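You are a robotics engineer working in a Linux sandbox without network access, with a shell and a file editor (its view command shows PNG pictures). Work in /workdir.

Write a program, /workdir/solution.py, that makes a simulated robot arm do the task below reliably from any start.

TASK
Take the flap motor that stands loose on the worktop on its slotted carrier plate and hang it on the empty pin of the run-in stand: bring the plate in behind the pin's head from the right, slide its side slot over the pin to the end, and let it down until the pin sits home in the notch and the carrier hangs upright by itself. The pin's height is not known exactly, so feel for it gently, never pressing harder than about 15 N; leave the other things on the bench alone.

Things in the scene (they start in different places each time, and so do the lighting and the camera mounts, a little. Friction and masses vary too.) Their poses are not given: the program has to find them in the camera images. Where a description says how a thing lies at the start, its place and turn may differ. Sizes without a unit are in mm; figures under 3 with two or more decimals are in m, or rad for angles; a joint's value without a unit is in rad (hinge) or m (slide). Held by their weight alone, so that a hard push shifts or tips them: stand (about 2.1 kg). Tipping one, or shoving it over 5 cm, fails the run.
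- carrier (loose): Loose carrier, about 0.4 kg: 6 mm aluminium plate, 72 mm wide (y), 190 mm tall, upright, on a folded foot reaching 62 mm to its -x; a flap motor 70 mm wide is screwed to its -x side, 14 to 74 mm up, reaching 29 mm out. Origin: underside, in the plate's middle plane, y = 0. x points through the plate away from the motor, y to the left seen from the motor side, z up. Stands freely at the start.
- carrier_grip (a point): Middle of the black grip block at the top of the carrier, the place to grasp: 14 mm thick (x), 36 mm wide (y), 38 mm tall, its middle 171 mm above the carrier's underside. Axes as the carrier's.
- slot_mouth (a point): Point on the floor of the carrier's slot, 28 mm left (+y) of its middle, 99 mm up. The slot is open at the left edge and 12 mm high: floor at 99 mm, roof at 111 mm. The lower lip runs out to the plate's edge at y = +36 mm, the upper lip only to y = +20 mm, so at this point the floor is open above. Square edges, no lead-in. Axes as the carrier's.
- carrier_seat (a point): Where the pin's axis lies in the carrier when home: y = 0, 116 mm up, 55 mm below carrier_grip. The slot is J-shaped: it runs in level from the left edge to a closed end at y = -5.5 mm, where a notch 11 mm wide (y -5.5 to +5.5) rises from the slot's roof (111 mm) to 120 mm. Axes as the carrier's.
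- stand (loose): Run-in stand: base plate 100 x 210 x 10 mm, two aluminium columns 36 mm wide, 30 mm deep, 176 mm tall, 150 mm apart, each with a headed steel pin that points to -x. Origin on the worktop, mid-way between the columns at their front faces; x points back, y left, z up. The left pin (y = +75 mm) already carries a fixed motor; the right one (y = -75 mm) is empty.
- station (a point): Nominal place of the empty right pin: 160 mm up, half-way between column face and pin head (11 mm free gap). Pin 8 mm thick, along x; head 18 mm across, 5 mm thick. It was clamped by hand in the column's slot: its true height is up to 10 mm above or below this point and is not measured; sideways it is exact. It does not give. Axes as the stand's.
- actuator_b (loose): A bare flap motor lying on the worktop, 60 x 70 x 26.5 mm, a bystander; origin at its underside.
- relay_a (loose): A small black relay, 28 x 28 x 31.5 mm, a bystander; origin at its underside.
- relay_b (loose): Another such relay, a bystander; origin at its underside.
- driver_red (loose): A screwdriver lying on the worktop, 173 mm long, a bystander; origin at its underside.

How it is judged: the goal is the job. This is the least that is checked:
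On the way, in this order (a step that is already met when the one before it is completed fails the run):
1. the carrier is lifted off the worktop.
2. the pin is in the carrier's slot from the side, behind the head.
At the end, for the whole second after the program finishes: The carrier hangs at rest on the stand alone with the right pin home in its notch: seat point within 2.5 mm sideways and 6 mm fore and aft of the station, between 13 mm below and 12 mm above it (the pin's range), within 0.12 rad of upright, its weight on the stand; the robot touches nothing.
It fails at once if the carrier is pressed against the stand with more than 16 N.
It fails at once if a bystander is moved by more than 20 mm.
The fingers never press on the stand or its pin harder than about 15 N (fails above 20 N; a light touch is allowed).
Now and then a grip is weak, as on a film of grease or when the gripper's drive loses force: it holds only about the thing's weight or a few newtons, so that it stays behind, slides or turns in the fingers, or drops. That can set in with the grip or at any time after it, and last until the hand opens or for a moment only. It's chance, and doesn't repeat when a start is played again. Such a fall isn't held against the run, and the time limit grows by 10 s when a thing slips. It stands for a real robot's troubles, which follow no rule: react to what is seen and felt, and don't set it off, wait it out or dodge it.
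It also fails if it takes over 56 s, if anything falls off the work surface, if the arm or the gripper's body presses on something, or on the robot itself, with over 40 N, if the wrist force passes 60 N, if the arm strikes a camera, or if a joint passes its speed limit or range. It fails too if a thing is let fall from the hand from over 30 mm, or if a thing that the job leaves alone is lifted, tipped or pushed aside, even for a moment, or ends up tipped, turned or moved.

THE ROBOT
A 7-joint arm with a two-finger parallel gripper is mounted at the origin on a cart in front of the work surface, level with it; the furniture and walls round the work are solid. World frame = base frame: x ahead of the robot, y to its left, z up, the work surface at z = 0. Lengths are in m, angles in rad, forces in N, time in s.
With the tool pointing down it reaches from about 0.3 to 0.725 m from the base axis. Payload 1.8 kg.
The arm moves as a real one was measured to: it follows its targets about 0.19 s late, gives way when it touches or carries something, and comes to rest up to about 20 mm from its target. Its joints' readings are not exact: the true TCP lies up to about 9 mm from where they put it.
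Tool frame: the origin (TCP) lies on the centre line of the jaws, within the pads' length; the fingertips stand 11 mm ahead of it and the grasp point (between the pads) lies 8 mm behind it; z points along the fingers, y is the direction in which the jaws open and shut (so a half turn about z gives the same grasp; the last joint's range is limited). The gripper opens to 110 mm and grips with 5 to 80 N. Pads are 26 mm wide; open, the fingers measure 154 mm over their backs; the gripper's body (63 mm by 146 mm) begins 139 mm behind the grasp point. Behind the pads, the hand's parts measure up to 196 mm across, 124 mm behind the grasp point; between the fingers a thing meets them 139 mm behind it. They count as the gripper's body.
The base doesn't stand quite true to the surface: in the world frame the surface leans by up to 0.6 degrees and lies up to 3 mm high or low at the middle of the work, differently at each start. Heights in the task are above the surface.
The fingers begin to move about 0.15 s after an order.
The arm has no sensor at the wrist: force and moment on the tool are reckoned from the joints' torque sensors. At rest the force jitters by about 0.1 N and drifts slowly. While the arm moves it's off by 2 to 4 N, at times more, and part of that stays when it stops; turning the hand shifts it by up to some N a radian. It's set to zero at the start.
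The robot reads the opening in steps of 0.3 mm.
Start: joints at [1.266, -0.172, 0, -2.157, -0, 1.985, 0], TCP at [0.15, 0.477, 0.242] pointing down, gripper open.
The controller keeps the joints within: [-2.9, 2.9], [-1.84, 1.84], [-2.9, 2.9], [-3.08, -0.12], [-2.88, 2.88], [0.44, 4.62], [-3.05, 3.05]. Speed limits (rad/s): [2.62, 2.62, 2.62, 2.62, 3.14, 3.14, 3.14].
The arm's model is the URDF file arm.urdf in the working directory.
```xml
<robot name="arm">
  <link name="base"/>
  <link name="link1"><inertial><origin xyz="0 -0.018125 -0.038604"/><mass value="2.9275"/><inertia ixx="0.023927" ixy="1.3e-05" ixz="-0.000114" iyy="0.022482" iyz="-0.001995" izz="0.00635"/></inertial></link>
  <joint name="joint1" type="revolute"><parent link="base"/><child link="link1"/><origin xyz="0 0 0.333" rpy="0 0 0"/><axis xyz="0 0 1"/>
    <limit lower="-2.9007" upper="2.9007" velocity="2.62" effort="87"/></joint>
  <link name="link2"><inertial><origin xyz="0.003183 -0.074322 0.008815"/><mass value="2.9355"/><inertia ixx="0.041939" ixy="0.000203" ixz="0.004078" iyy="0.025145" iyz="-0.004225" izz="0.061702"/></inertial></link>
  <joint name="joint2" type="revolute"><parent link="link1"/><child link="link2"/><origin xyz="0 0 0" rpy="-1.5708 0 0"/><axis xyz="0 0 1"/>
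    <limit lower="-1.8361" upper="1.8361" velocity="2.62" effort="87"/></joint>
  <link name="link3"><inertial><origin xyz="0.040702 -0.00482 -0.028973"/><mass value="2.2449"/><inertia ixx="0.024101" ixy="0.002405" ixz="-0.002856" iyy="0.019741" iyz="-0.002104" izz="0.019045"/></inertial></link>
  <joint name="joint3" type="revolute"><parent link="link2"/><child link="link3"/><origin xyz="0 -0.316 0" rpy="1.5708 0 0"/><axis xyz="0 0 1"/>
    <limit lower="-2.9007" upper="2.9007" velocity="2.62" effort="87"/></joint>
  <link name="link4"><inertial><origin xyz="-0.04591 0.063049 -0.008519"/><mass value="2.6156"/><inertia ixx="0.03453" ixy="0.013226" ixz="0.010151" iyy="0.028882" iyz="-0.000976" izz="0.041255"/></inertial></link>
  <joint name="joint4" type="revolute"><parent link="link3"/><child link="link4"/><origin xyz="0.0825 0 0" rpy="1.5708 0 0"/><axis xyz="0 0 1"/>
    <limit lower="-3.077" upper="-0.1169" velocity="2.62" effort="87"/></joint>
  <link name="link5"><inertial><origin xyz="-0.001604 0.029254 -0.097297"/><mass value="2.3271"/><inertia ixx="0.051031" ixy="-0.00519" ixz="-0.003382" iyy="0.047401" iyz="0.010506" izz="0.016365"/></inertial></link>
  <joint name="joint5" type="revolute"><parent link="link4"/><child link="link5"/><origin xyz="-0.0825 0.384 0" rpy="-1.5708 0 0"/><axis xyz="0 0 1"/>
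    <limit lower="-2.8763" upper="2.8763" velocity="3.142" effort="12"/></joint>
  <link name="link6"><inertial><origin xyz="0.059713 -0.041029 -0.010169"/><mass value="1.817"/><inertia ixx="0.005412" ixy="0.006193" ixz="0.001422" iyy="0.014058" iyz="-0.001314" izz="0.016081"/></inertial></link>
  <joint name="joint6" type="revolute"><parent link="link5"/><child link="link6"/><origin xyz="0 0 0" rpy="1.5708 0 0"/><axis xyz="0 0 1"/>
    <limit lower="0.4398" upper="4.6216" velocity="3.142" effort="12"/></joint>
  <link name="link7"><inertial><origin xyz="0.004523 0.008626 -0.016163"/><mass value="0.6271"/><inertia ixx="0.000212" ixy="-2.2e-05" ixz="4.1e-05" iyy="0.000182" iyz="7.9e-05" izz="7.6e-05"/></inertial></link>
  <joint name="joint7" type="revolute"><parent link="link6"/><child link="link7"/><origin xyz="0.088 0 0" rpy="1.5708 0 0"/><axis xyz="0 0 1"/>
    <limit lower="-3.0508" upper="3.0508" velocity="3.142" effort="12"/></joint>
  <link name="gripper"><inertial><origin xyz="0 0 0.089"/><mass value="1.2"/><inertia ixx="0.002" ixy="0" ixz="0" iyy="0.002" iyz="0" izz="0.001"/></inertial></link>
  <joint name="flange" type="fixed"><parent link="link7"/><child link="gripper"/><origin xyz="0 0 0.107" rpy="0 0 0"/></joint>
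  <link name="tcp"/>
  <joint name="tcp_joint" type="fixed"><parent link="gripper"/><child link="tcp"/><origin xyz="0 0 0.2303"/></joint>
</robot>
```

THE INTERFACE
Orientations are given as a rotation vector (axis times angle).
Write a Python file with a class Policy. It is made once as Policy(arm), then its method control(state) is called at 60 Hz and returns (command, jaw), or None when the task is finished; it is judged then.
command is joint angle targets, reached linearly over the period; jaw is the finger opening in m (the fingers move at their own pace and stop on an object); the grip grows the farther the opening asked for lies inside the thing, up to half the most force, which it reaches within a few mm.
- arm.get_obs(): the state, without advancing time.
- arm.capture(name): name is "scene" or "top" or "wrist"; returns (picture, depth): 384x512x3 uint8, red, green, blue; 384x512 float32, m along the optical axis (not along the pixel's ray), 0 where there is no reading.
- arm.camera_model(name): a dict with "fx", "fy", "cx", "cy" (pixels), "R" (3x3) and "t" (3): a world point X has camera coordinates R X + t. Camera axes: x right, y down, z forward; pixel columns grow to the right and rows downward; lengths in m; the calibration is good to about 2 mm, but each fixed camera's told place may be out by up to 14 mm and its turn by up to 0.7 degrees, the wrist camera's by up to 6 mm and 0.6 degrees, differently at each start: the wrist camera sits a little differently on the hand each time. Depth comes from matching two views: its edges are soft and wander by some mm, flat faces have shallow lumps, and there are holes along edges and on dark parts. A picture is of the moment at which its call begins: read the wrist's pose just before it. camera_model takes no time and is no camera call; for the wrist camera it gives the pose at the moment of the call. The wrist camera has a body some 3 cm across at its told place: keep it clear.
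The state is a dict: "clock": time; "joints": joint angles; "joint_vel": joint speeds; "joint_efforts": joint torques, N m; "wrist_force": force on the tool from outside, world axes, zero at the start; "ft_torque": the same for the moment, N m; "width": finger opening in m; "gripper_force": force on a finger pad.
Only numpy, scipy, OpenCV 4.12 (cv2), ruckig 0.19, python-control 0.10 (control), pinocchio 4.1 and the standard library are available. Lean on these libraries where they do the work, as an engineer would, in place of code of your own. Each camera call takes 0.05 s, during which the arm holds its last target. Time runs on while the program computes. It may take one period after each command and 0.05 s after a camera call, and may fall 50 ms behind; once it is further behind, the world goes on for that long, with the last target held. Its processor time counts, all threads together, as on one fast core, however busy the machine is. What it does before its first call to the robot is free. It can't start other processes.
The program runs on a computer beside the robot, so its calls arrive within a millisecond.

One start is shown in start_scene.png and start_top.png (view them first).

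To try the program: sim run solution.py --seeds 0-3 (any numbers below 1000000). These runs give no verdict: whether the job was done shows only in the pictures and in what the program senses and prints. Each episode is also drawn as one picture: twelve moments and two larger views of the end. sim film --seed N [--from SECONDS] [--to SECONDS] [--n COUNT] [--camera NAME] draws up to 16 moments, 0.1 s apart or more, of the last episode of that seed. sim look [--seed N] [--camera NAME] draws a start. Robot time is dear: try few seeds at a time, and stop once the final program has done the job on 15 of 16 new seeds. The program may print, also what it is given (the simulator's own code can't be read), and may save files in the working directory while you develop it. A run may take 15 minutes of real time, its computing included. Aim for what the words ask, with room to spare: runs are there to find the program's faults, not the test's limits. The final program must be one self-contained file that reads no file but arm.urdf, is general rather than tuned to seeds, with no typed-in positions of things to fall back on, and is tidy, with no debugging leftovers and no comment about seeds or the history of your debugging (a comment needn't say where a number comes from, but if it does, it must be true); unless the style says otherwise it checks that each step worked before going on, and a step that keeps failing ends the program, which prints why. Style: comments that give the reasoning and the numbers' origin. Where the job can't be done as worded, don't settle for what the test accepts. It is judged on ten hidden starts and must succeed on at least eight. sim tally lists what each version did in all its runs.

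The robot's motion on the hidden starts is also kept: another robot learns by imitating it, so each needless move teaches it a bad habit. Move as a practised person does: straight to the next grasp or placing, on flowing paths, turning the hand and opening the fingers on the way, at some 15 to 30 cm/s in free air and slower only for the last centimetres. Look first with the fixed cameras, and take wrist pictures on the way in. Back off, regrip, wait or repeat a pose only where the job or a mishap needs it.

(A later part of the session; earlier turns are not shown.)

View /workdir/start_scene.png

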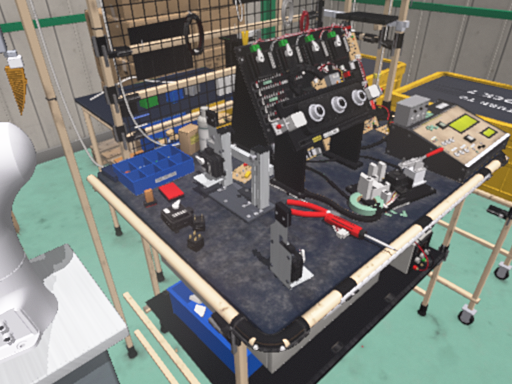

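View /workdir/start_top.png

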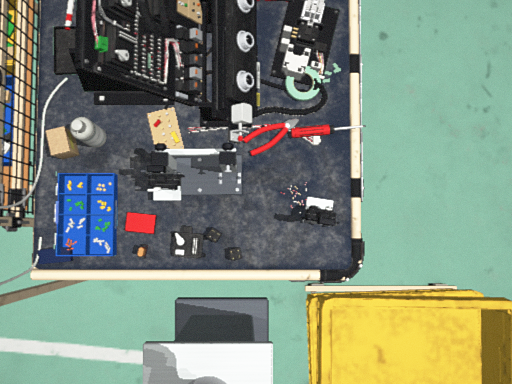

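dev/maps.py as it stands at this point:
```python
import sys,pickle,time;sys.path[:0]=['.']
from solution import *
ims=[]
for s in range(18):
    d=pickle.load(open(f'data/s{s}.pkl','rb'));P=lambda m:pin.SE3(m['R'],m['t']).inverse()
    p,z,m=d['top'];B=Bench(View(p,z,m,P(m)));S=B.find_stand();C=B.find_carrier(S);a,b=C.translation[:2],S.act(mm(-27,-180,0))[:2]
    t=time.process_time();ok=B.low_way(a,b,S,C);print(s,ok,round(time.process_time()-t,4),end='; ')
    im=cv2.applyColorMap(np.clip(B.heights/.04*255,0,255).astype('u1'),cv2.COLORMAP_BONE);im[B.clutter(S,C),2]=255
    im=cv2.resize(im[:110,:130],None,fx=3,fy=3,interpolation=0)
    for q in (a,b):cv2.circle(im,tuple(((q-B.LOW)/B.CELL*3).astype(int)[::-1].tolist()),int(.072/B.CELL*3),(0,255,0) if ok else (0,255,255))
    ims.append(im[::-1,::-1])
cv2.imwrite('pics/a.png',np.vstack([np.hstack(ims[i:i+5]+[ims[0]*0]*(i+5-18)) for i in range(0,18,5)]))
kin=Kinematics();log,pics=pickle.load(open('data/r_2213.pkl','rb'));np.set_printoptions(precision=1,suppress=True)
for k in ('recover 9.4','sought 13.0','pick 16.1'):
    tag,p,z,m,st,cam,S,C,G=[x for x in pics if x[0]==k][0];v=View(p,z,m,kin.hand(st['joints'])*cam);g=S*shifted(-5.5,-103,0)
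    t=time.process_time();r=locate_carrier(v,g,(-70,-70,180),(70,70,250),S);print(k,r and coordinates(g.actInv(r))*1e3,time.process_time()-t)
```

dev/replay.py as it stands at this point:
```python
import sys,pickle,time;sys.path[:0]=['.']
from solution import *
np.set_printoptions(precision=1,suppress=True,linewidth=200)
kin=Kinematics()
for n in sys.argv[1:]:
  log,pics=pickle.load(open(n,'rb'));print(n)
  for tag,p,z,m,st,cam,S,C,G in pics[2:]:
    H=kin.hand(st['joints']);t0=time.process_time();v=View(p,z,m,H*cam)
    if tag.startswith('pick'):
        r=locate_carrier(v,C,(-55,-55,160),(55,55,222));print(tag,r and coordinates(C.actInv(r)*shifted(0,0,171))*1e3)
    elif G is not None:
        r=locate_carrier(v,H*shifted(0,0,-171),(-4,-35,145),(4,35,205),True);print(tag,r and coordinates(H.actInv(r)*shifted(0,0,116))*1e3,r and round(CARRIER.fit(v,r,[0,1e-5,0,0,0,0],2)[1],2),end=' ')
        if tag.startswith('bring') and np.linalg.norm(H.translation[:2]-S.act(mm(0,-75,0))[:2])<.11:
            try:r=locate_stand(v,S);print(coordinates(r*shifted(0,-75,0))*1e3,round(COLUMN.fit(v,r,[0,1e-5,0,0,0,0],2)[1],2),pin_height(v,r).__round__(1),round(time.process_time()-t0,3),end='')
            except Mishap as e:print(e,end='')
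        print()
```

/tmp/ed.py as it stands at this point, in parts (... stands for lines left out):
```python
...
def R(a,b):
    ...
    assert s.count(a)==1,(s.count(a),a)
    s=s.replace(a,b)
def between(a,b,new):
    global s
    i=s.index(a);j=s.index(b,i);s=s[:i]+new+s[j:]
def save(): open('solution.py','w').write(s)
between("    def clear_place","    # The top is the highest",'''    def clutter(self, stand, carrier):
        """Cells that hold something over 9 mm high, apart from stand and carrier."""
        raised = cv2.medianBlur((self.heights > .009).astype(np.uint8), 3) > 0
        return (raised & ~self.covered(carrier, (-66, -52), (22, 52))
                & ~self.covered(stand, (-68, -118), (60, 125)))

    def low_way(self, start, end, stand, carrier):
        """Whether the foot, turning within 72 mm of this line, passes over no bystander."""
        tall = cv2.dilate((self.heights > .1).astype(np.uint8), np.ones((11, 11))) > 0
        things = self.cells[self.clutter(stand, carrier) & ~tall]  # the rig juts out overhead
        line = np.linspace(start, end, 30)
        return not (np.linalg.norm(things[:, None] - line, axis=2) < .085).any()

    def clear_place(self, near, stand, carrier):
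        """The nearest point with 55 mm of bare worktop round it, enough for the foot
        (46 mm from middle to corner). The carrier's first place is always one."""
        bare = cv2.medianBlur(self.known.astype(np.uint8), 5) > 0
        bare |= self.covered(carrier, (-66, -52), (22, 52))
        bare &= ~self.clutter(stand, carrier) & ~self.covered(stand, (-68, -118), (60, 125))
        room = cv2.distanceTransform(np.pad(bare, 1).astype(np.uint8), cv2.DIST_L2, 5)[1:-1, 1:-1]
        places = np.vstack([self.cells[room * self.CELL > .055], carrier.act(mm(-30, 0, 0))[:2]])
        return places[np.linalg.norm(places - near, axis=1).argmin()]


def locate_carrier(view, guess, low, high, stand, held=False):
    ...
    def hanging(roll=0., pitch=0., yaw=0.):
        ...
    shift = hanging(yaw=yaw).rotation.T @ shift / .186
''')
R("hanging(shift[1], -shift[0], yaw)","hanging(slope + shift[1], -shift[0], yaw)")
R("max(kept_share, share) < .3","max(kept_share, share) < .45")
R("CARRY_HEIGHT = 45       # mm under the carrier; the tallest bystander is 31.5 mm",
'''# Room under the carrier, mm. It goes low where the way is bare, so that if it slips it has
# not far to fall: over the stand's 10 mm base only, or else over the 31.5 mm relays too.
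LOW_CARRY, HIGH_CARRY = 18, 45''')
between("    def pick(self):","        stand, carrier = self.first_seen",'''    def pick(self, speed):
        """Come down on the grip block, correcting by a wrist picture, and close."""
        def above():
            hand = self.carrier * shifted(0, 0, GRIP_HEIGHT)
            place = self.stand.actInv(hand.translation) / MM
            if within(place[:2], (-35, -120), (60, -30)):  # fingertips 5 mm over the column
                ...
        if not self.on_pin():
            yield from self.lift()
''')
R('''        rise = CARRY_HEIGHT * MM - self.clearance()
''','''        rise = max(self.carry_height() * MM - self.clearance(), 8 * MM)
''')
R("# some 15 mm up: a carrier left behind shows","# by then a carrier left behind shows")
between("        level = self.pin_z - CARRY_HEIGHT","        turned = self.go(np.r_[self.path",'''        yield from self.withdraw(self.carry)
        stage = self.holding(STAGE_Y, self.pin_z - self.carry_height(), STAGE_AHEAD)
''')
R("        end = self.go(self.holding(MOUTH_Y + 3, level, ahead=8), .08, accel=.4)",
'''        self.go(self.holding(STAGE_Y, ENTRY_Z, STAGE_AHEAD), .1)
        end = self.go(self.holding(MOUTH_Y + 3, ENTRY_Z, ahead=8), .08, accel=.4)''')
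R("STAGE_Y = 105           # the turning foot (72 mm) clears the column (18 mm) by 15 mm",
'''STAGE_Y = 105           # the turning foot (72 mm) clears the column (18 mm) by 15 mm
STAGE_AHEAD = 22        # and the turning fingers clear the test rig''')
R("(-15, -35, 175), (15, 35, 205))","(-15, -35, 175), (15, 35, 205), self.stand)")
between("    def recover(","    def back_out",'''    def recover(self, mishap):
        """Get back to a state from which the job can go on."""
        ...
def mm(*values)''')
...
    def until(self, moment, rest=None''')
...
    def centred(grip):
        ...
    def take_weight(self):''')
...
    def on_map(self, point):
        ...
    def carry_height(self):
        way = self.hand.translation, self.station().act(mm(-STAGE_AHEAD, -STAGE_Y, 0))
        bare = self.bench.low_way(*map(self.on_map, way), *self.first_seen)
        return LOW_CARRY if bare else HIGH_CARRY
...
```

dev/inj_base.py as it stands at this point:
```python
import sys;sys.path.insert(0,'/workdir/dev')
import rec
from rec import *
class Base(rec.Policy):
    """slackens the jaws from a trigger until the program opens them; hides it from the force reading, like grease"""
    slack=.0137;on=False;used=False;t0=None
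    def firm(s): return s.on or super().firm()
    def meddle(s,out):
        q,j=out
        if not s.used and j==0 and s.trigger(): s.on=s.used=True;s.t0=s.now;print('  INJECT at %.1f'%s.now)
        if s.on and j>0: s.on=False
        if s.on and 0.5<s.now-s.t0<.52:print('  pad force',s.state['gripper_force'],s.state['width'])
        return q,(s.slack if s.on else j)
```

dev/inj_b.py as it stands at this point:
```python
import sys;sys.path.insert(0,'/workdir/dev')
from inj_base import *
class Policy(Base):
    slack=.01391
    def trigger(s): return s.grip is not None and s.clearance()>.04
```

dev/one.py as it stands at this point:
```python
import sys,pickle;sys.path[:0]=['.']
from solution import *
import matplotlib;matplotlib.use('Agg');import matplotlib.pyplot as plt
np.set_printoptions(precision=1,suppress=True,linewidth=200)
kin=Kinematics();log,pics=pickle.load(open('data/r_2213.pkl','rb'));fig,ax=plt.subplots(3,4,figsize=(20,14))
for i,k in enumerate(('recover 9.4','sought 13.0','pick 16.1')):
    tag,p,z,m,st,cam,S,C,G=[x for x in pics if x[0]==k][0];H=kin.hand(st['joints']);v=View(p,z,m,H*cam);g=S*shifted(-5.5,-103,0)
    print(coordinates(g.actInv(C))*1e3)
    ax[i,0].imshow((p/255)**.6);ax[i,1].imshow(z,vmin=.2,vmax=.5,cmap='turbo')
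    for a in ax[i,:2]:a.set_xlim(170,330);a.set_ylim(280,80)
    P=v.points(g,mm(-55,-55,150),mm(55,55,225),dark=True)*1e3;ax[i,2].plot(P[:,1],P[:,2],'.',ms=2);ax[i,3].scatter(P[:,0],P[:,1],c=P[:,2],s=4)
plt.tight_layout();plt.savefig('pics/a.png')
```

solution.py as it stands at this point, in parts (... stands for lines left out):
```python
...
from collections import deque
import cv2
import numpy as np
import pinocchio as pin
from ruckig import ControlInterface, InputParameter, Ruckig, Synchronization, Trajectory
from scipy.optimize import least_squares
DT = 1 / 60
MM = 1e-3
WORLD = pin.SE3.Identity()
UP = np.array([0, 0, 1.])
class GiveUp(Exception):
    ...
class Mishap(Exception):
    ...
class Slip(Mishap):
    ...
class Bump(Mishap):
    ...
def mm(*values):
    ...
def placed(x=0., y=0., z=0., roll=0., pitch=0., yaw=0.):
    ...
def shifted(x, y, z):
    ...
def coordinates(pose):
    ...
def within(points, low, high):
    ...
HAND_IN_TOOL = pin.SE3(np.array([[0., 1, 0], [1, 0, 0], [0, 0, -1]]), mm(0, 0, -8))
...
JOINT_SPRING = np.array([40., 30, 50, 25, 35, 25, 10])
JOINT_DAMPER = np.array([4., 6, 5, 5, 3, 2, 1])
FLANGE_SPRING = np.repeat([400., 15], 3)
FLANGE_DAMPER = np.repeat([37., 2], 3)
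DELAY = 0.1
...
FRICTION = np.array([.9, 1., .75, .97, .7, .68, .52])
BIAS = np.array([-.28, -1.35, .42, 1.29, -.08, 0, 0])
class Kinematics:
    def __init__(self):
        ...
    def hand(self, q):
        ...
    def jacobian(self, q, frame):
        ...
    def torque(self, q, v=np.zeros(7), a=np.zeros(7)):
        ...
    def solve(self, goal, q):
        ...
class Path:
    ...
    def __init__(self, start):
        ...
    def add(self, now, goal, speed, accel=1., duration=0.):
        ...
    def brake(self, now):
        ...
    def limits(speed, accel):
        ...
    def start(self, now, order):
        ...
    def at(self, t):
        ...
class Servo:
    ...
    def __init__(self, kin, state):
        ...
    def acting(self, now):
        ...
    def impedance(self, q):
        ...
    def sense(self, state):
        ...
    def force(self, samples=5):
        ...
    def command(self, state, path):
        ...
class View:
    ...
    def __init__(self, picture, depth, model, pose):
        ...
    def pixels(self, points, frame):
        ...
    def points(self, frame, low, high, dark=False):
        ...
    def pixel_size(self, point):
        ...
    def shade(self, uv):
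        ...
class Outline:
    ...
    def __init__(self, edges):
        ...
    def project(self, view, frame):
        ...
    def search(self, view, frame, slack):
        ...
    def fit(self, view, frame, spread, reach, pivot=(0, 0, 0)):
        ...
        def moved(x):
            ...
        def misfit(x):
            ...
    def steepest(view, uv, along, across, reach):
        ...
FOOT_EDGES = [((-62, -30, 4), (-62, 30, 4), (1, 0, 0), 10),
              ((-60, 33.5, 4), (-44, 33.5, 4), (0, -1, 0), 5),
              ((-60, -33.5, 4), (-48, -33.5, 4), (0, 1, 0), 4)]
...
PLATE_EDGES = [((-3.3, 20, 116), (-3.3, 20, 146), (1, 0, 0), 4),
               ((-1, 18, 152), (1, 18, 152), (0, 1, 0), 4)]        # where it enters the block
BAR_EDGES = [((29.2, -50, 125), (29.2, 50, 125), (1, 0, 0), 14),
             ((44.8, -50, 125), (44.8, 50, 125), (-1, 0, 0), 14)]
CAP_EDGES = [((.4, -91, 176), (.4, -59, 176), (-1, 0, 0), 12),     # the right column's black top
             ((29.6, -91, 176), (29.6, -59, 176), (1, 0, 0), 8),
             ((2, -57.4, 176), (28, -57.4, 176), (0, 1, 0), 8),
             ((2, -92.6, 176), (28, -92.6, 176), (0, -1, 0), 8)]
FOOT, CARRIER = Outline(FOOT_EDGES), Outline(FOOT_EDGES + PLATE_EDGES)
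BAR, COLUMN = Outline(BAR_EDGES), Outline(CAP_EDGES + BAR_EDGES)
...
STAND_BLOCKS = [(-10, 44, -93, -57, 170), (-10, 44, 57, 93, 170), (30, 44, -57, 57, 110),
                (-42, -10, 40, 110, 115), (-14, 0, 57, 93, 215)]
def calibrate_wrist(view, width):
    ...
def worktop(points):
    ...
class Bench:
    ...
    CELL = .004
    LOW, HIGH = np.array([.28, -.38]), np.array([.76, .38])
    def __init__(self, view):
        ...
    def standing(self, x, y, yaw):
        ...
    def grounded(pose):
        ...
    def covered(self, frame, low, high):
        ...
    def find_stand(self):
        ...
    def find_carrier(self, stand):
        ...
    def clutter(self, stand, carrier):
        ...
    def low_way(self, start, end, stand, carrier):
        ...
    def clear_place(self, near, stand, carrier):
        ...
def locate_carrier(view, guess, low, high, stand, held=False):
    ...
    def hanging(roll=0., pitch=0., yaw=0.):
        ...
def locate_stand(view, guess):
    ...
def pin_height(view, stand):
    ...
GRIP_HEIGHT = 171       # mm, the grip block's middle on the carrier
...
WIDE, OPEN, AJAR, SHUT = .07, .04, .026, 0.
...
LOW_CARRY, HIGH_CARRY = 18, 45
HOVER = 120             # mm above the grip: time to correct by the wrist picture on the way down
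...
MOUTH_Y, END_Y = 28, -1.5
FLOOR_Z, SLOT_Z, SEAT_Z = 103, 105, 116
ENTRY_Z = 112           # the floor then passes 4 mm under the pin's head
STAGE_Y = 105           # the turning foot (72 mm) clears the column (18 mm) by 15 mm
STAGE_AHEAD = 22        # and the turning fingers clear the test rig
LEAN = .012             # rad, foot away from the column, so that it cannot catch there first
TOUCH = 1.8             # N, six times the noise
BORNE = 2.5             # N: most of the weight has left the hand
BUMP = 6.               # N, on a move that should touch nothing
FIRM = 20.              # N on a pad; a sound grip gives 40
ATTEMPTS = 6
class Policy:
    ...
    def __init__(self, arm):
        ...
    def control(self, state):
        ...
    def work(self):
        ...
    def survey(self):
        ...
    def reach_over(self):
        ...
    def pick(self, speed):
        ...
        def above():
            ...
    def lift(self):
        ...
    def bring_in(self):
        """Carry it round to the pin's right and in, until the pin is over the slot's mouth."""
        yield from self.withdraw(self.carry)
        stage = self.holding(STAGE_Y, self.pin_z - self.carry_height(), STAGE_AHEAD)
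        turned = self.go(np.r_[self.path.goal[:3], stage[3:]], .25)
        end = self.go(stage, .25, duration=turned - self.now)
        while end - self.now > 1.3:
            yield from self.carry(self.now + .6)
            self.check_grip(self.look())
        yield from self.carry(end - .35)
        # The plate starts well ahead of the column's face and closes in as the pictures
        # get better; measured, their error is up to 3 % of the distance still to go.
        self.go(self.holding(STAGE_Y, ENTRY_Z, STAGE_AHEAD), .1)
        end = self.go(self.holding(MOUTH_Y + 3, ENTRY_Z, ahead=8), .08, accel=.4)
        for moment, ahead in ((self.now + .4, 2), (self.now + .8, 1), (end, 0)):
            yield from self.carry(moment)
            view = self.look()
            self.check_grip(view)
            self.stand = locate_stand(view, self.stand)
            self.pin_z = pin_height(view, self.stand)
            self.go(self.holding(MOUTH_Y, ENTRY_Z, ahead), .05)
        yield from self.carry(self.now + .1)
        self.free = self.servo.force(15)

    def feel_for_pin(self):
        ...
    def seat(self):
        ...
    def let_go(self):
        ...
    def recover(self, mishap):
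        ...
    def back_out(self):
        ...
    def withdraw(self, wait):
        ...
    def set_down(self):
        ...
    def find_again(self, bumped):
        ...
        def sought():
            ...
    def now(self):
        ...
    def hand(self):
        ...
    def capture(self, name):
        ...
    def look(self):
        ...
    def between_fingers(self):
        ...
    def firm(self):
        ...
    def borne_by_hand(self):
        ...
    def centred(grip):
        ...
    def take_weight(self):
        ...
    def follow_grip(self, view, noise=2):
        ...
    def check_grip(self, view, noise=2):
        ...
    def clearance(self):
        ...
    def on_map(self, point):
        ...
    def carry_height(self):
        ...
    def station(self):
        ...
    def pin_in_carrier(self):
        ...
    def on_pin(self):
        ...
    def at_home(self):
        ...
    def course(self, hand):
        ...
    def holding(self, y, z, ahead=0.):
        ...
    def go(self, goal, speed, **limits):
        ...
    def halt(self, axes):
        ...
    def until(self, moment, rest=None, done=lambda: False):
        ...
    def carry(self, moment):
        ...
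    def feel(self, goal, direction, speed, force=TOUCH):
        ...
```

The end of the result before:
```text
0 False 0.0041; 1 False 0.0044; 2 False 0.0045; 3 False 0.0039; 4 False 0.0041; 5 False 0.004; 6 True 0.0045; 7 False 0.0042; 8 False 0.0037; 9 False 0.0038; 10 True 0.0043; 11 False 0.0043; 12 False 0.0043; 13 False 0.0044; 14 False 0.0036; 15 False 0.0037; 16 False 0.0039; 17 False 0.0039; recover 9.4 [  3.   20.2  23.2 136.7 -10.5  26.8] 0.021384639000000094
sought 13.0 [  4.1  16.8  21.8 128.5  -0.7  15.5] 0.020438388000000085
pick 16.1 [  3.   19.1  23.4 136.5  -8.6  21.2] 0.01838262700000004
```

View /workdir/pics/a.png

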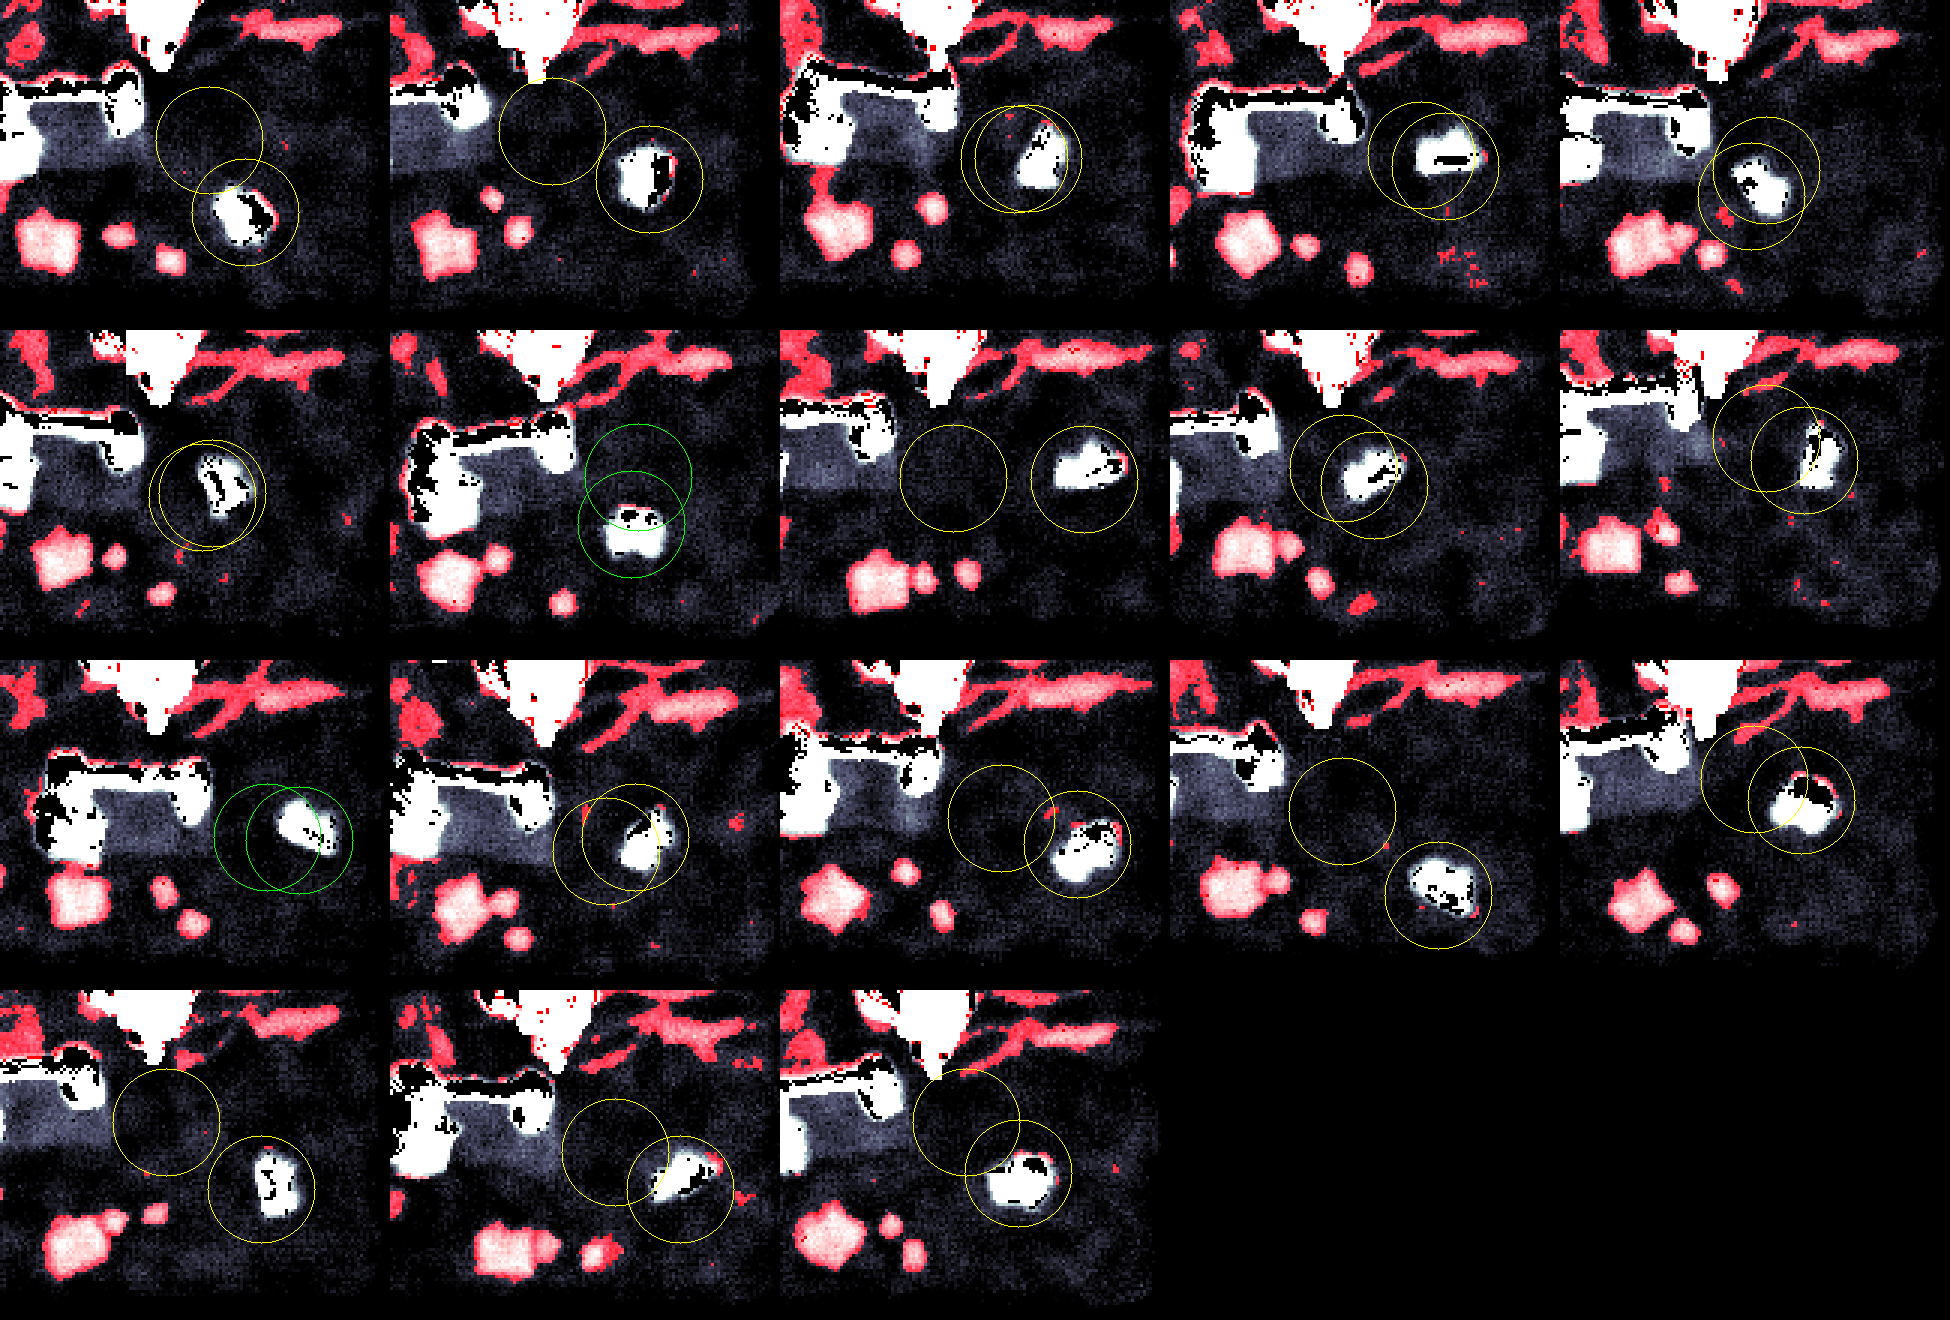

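```bash
cd /workdir; cat /tmp/h.py - > /tmp/ed.py <<'E'
R('''"""Cells that hold something over 9 mm high, apart from stand and carrier."""''','''"""Cells that hold something other than stand and carrier. Measured: lumps in the
        depth reach 11 mm, a relay shows 20 mm or more."""''')
R("(self.heights > .009)","(self.heights > .013)")
s=s.replace("(-66, -52), (22, 52)","(-66, -60), (42, 60)")
R("LOW_CARRY, HIGH_CARRY = 18, 45","LOW_CARRY, HIGH_CARRY = 20, 45")
save()
E
python3 /tmp/ed.py; OMP_NUM_THREADS=1 python3 dev/maps.py | head -1
python3 - <<'E'
s=open('dev/inj_base.py').read()
s=s.replace("        if s.on and j>0: s.on=False","        if s.on and (j>0 or s.now-s.t0>.3 and s.state['gripper_force']==0 and s.servo.force()[2]>-.7 and s.gone()): s.on=False")
s+='''    def gone(s):
        s.n=getattr(s,'n',0)+1;return s.n>3 and s.clearance()>.036
'''
open('dev/inj_base.py','w').write(s)
E
sed -i 's/s.clearance()>.04/s.clearance()>.017/' dev/inj_b.py
for p in a:14 b:15 c:16; do sim run dev/inj_${p%:*}.py --seeds ${p#*:}; done
```

```text
0 True 0.0032; 1 True 0.0034; 2 True 0.0033; 3 True 0.0032; 4 False 0.003; 5 True 0.0029; 6 True 0.003; 7 True 0.0031; 8 True 0.0027; 9 False 0.0029; 10 True 0.003; 11 True 0.003; 12 True 0.003; 13 True 0.0031; 14 False 0.0029; 15 False 0.0031; 16 False 0.0029; 17 False 0.003; recover 9.4 [  3.   20.2  23.2 136.7 -10.5  26.8] 0.02159763800000003
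seed 14: ran (23.87 s)
  peaks (forces smoothed over 0.04 s; joint_speed as a share of its limit): {'wrist_N': 7.03, 'joint_speed': 0.45}
  printed:
      INJECT at 4.6
      moved 2.0 at 5.0 [ 0.1  1.2 -1.4  0.9 -7.   0. ]
      pad force 1.0997463762760162 0.013986
    At 5.2 s: the carrier's weight has left the hand.
      moved 3.0 at 12.0 [-0.   1.9 -4.2 -0.9  2.   0. ]
    At 12.0 s: the carrier has slipped 3 mm in the fingers.
      feel 14.4 [-0. -0. -1.] True [  0.7 102.1 162. ] pin_z 162.8 [-0.4  0.6  2.5]
      feel 18.5 [0. 0. 1.] True [ -0.6  28.5 102.7] pin_z 162.5 [ 0.2 -0.2 -2.4]
      feel 20.2 [-0.  1. -0.] True [ -0.2  -1.5 105.3] pin_z 162.4 [-0.1 -2.3 -0.2]
      feel 21.3 [-0. -0. -1.] True [  0.3  -0.2 116.4] pin_z 162.4 [-0.9 -0.5  3.6]
    The carrier hangs on the pin, felt 162.4 mm up.
    data/r_2362.pkl final pin [ -1.6   1.1 115.9] rpy [-2.1 -5.1  7.8] load 4.24788401423219
seed 14 drawn, picture: /workdir/pics/film_39_14.png
1 run
seed 15: ran (11.03 s)
  peaks (forces smoothed over 0.04 s; joint_speed as a share of its limit): {'wrist_N': 5.64, 'joint_speed': 0.64}
  printed:
      INJECT at 5.4
      pad force 2.223566696047783 0.013986
    At 6.5 s: the carrier's weight has left the hand.
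    Stopped: no upright carrier is to be seen from above.
    data/r_2385.pkl final pin [ -29.1 -206.3  100.3] rpy [  -7.4   29.9 2871.9] load 3.2696783975269743
seed 15 drawn, picture: /workdir/pics/film_40_15.png
1 run
seed 16: ran (20.05 s)
  peaks (forces smoothed over 0.04 s; joint_speed as a share of its limit): {'wrist_N': 7.65, 'joint_speed': 0.65}
  printed:
      INJECT at 7.8
      pad force 1.096012070775032 0.013986
      pad force 0.9160640090703964 0.013986
    At 8.9 s: the carrier has left the fingers.
      feel 14.7 [0. 0. 1.] True [ -0.4  27.8 102.8] pin_z 162.3 [ 0.3 -0.6 -3. ]
      feel 16.4 [ 0.  1. -0.] True [  0.   -1.4 105.1] pin_z 162.4 [-0.3 -1.9  0. ]
      feel 17.5 [-0. -0. -1.] True [  0.4   0.3 116.3] pin_z 162.4 [-0.9 -0.5  2.5]
    The carrier hangs on the pin, felt 162.4 mm up.
    data/r_2404.pkl final pin [ -1.7   2.2 116.3] rpy [  7.8 -16.8  -8.8] load 3.993631265724686
seed 16 drawn, picture: /workdir/pics/film_41_16.png
1 run
```

```bash
cd /workdir; OMP_NUM_THREADS=1 python3 dev/replay.py data/r_2362.pkl | cut -c1-70; cat /tmp/h.py - > /tmp/ed.py <<'E'
between("    def low_way","    def clear_place",'''    def bare_under(self, poses, stand, carrier):
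        """Whether the foot, with 15 mm to spare, is over no bystander in any of these poses."""
        tall = cv2.dilate((self.heights > .1).astype(np.uint8), np.ones((11, 11))) > 0
        things = self.cells[self.clutter(stand, carrier) & ~tall]  # the rig juts out overhead
        return not any(within((things - pose.translation[:2]) @ pose.rotation[:2, :2],
                              mm(-77, -51), mm(18, 51)).any() for pose in poses)

''')
between("        way = self.hand.translation","        return LOW_CARRY",'''        way = np.linspace(self.path.goal, self.holding(STAGE_Y, SLOT_Z, STAGE_AHEAD), 40)
        poses = [placed(*self.on_map(step[:3]), yaw=step[5]) for step in way]
        bare = self.bench.bare_under(poses, *self.first_seen)
''')
between("        turned = self.go(np.r_[self.path.goal[:3]","        while end","        end = self.go(stage, .25)\n")
R('''        yield from self.withdraw(self.carry)
        stage = self.holding(STAGE_Y, self.pin_z - self.carry_height(), STAGE_AHEAD)
        end = self.go(stage, .25)
''','''        yield from self.withdraw(self.carry)
        # It rises to its carrying height before it has gone far, not bit by bit on the way.
        stage = self.holding(STAGE_Y, self.pin_z - self.carry_height(), STAGE_AHEAD)
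        self.go(np.r_[self.path.goal[:2], stage[2], self.path.goal[3:]], .15)
        end = self.go(stage, .25)
''')
save()
E
python3 /tmp/ed.py; for p in b:15 b:2 b:13; do sim run dev/inj_${p%:*}.py --seeds ${p#*:}; done
```

```text
data/r_2362.pkl
seed 15: ran (24.73 s, 0.05 s of it while the program computed)
  peaks (forces smoothed over 0.04 s; joint_speed as a share of its limit): {'wrist_N': 6.62, 'joint_speed': 0.64}
  printed:
      INJECT at 5.4
      pad force 0.8950565848499537 0.013986
    At 6.0 s: the carrier's weight has left the hand.
      moved 24.5 at 6.6 [ -1.1   5.  -24.   23.3  56.4  -0.2]
      feel 7.2 [-0. -0. -1.] True [  33.1 -234.1  149.1] pin_z 150.0 [-0.4  0.5  2.7]
      moved 5.2 at 9.1 [ 0.  -0.3 -4.1 -5.3 -0.9 -0. ]
    At 9.1 s: the carrier did not come up with the hand.
      feel 10.3 [-0. -0. -1.] True [  35.4 -234.4  150.1] pin_z 150.0 [-0.4  0.1  3.2]
      moved 4.3 at 12.1 [ 0.1 -0.5 -4.4 -0.7 -3.3  0. ]
    At 12.1 s: the carrier did not come up with the hand.
      feel 13.2 [-0. -0. -1.] True [  38.3 -233.2  150.1] pin_z 150.0 [-0.5  0.1  2.6]
      feel 19.4 [0. 0. 1.] True [ -0.4  28.  102.4] pin_z 154.4 [ 0.2 -0.1 -2.5]
      feel 21.0 [ 0.  1. -0.] True [  0.4  -1.  104.9] pin_z 154.7 [ 0.1 -1.9 -0.2]
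      feel 22.1 [-0. -0. -1.] True [  0.1  -0.1 116.3] pin_z 154.7 [-0.6 -0.3  3.6]
    The carrier hangs on the pin, felt 154.7 mm up.
    data/r_2444.pkl final pin [ -2.5   1.4 116.3] rpy [-4.   2.3  9.4] load 3.695662993400044
seed 15 drawn, picture: /workdir/pics/film_42_15.png
1 run
seed 2: ran (18.25 s)
  peaks (forces smoothed over 0.04 s; joint_speed as a share of its limit): {'wrist_N': 6.8, 'joint_speed': 0.61}
  printed:
      moved 16.0 at 5.0 [  0.    2.6 -16.3   8.3  -0.7   0. ]
    At 5.0 s: the carrier did not come up with the hand.
      moved 5.9 at 5.2 [  0.    2.4 -22.2   6.8  -1.9  -0. ]
      feel 5.4 [-0. -0. -1.] True [120.4  33.8 149.6] pin_z 150.0 [-0.7  0.5  3.3]
      INJECT at 7.4
    At 7.9 s: the carrier's weight has left the hand.
      pad force 0.7437503803521395 0.013986
      moved 21.9 at 8.5 [ -0.   -1.6 -21.5  -1.5   0.5  -0. ]
      feel 8.7 [-0. -0. -1.] True [ 31.2 112.3 150.1] pin_z 150.0 [-1.2  0.1  4.9]
      feel 12.9 [0. 0. 1.] True [ -0.3  27.7 102.1] pin_z 161.7 [ 0.  -0.4 -2.7]
      feel 14.6 [ 0.  1. -0.] True [  0.   -1.1 105. ] pin_z 162.4 [-0.5 -2.  -0.2]
      feel 15.7 [-0. -0. -1.] True [  0.2   0.2 116.5] pin_z 162.4 [-0.9 -0.6  3.8]
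    The carrier hangs on the pin, felt 162.4 mm up.
    data/r_2472.pkl final pin [ -2.1   1.4 116.9] rpy [  3.5  -5.6 -12.3] load 3.9289663489924034
seed 2 drawn, picture: /workdir/pics/film_43_2.png
1 run
seed 13: ran (17.63 s)
  peaks (forces smoothed over 0.04 s; joint_speed as a share of its limit): {'wrist_N': 7.6, 'joint_speed': 0.64}
  printed:
      moved 2.9 at 5.0 [ 0.1 -2.7 -1.1  2.3 -4.7 -0. ]
      INJECT at 5.1
      moved 2.2 at 5.6 [  0.2  -3.   -3.3  14.4 -11.6  -0. ]
    At 5.7 s: the carrier's weight has left the hand.
      moved 21.6 at 6.4 [  0.   -1.7 -24.7  52.7  -2.6  -0. ]
      feel 6.8 [-0. -0. -1.] True [-209.8  -39.3  147.5] pin_z 150.0 [-0.5  0.7  3.2]
      moved 3.7 at 6.8 [  0.2  -0.4 -28.1  48.4 -12.9  -0.7]
      feel 12.3 [0. 0. 1.] True [ -0.3  27.4 102.7] pin_z 165.8 [ 0.5  0.3 -2.9]
      feel 13.9 [ 0.  1. -0.] True [  0.3  -1.9 105. ] pin_z 165.9 [-0.7 -2.   0.2]
      feel 15.1 [-0. -0. -1.] True [ -0.3   0.2 116.7] pin_z 165.9 [-0.7 -0.3  3.1]
    The carrier hangs on the pin, felt 165.9 mm up.
    data/r_2501.pkl final pin [ -2.1   0.7 116.6] rpy [ -3.9  -9.7 -13.4] load 4.311703138128999
seed 13 drawn, picture: /workdir/pics/film_44_13.png
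1 run
Traceback (most recent call last):
  File "/workdir/dev/replay.py", line 10, in <module>
    r=locate_carrier(v,C,(-55,-55,160),(55,55,222));print(tag,r and coordinates(C.actInv(r)*shifted(0,0,171))*1e3)
TypeError: locate_carrier() missing 1 required positional argument: 'stand'
```

```bash
cd /workdir; cat > dev/one.py <<'E'
import sys,pickle;sys.path[:0]=['.']
from solution import *
import matplotlib;matplotlib.use('Agg');import matplotlib.pyplot as plt
np.set_printoptions(precision=1,suppress=True,linewidth=200)
kin=Kinematics();fig,ax=plt.subplots(4,6,figsize=(20,14));ax=ax.ravel();i=0
for n,a,b in ((2444,7.5,16),(2362,8,14)):
  log,pics=pickle.load(open(f'data/r_{n}.pkl','rb'))
  for tag,p,z,m,st,cam,S,C,G in pics[2:]:
    if not a<st['clock']<b or i>23:continue
    H=kin.hand(st['joints']);v=View(p,z,m,H*cam);g=H*shifted(0,0,-171) if G else C
    P=v.points(g,mm(-4,-35,155),mm(4,35,205),dark=True)*1e3;ax[i].plot(P[:,1],P[:,2],'.',ms=2);ax[i].set_ylim(155,205);ax[i].grid()
    r=locate_carrier(v,g,(-4,-35,155),(4,35,205),S,True);ax[i].set_title(tag+(' %.1f'%(g.actInv(r.act(mm(0,0,190)))[2]*1e3) if r else ''));i+=1
plt.tight_layout();plt.savefig('pics/a.png')
E
python3 dev/one.py
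```

View /workdir/pics/a.png

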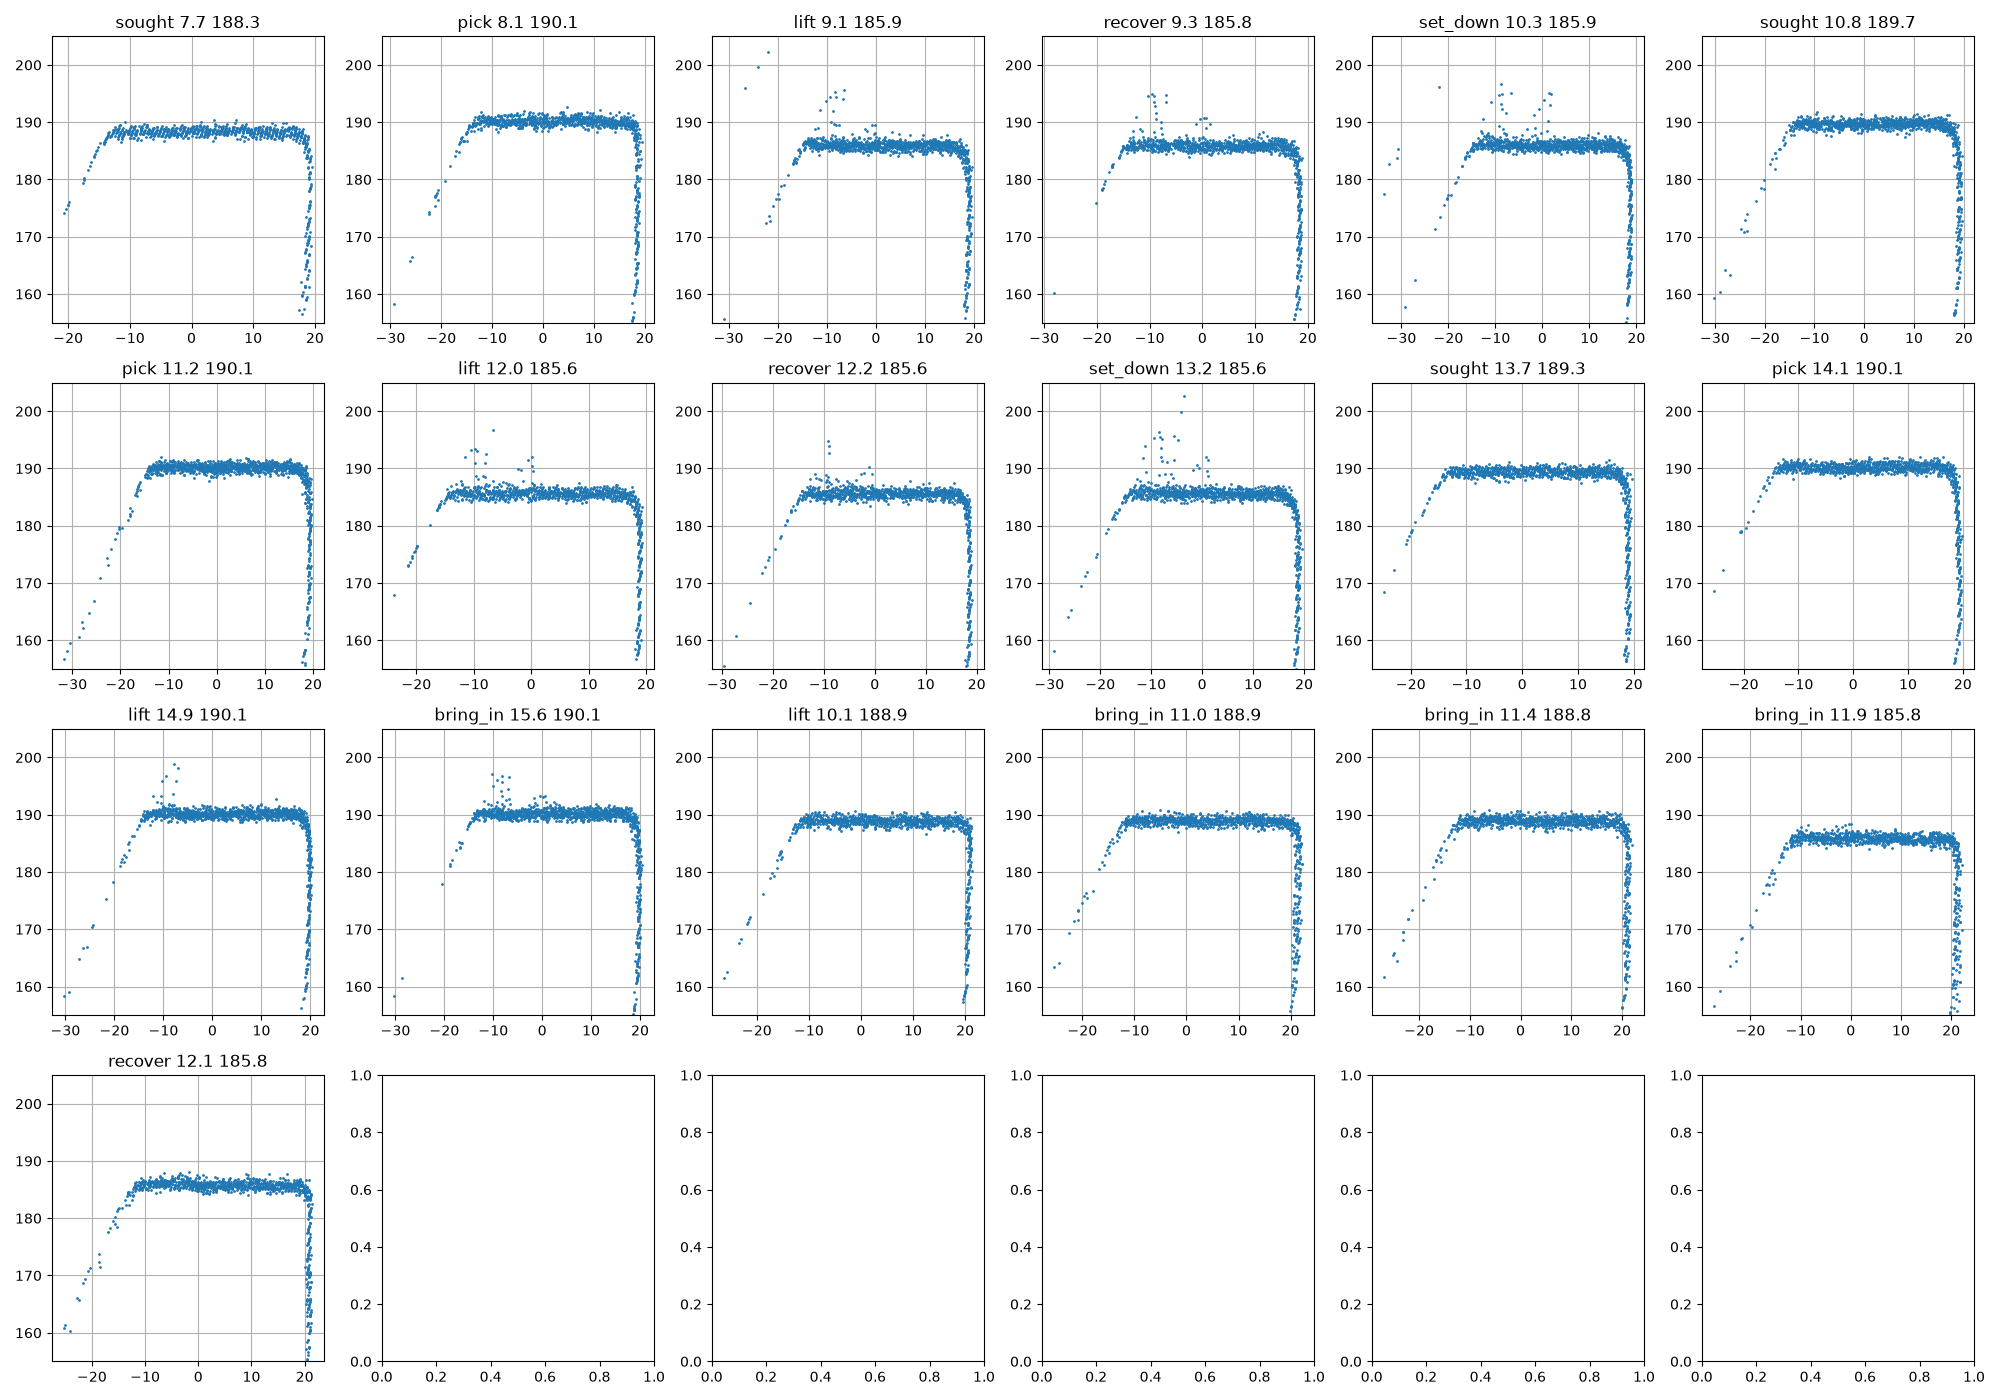

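```bash
cd /workdir; python3 - <<'E'
import sys,pickle;sys.path[:0]=['.']
from solution import *
import matplotlib;matplotlib.use('Agg');import matplotlib.pyplot as plt
kin=Kinematics();fig,ax=plt.subplots(4,5,figsize=(20,12))
for i,(n,a,b) in enumerate(((2444,8.2,9.4),(2444,11.2,12.4),(2444,14.1,15.3),(2362,11.2,12.4),(1638,4.8,6))):
    log,pics=pickle.load(open(f'data/r_{n}.pkl','rb'));L=[l for l in log if a<l[0]['clock']<b];t=[l[0]['clock'] for l in L]
    ax[0,i].plot(t,[l[3] for l in L]);ax[0,i].set_ylim(-10,8);ax[1,i].plot(t,[(kin.hand(l[0]['joints']).translation-L[0][2][:3])*1e3 for l in L]);ax[2,i].plot(t,[l[0]['gripper_force'] for l in L]);ax[3,i].plot(t,[l[0]['width']*1e3 for l in L]);ax[3,i].set_ylim(11,15)
plt.tight_layout();plt.savefig('pics/a.png')
E
```

View /workdir/pics/a.png

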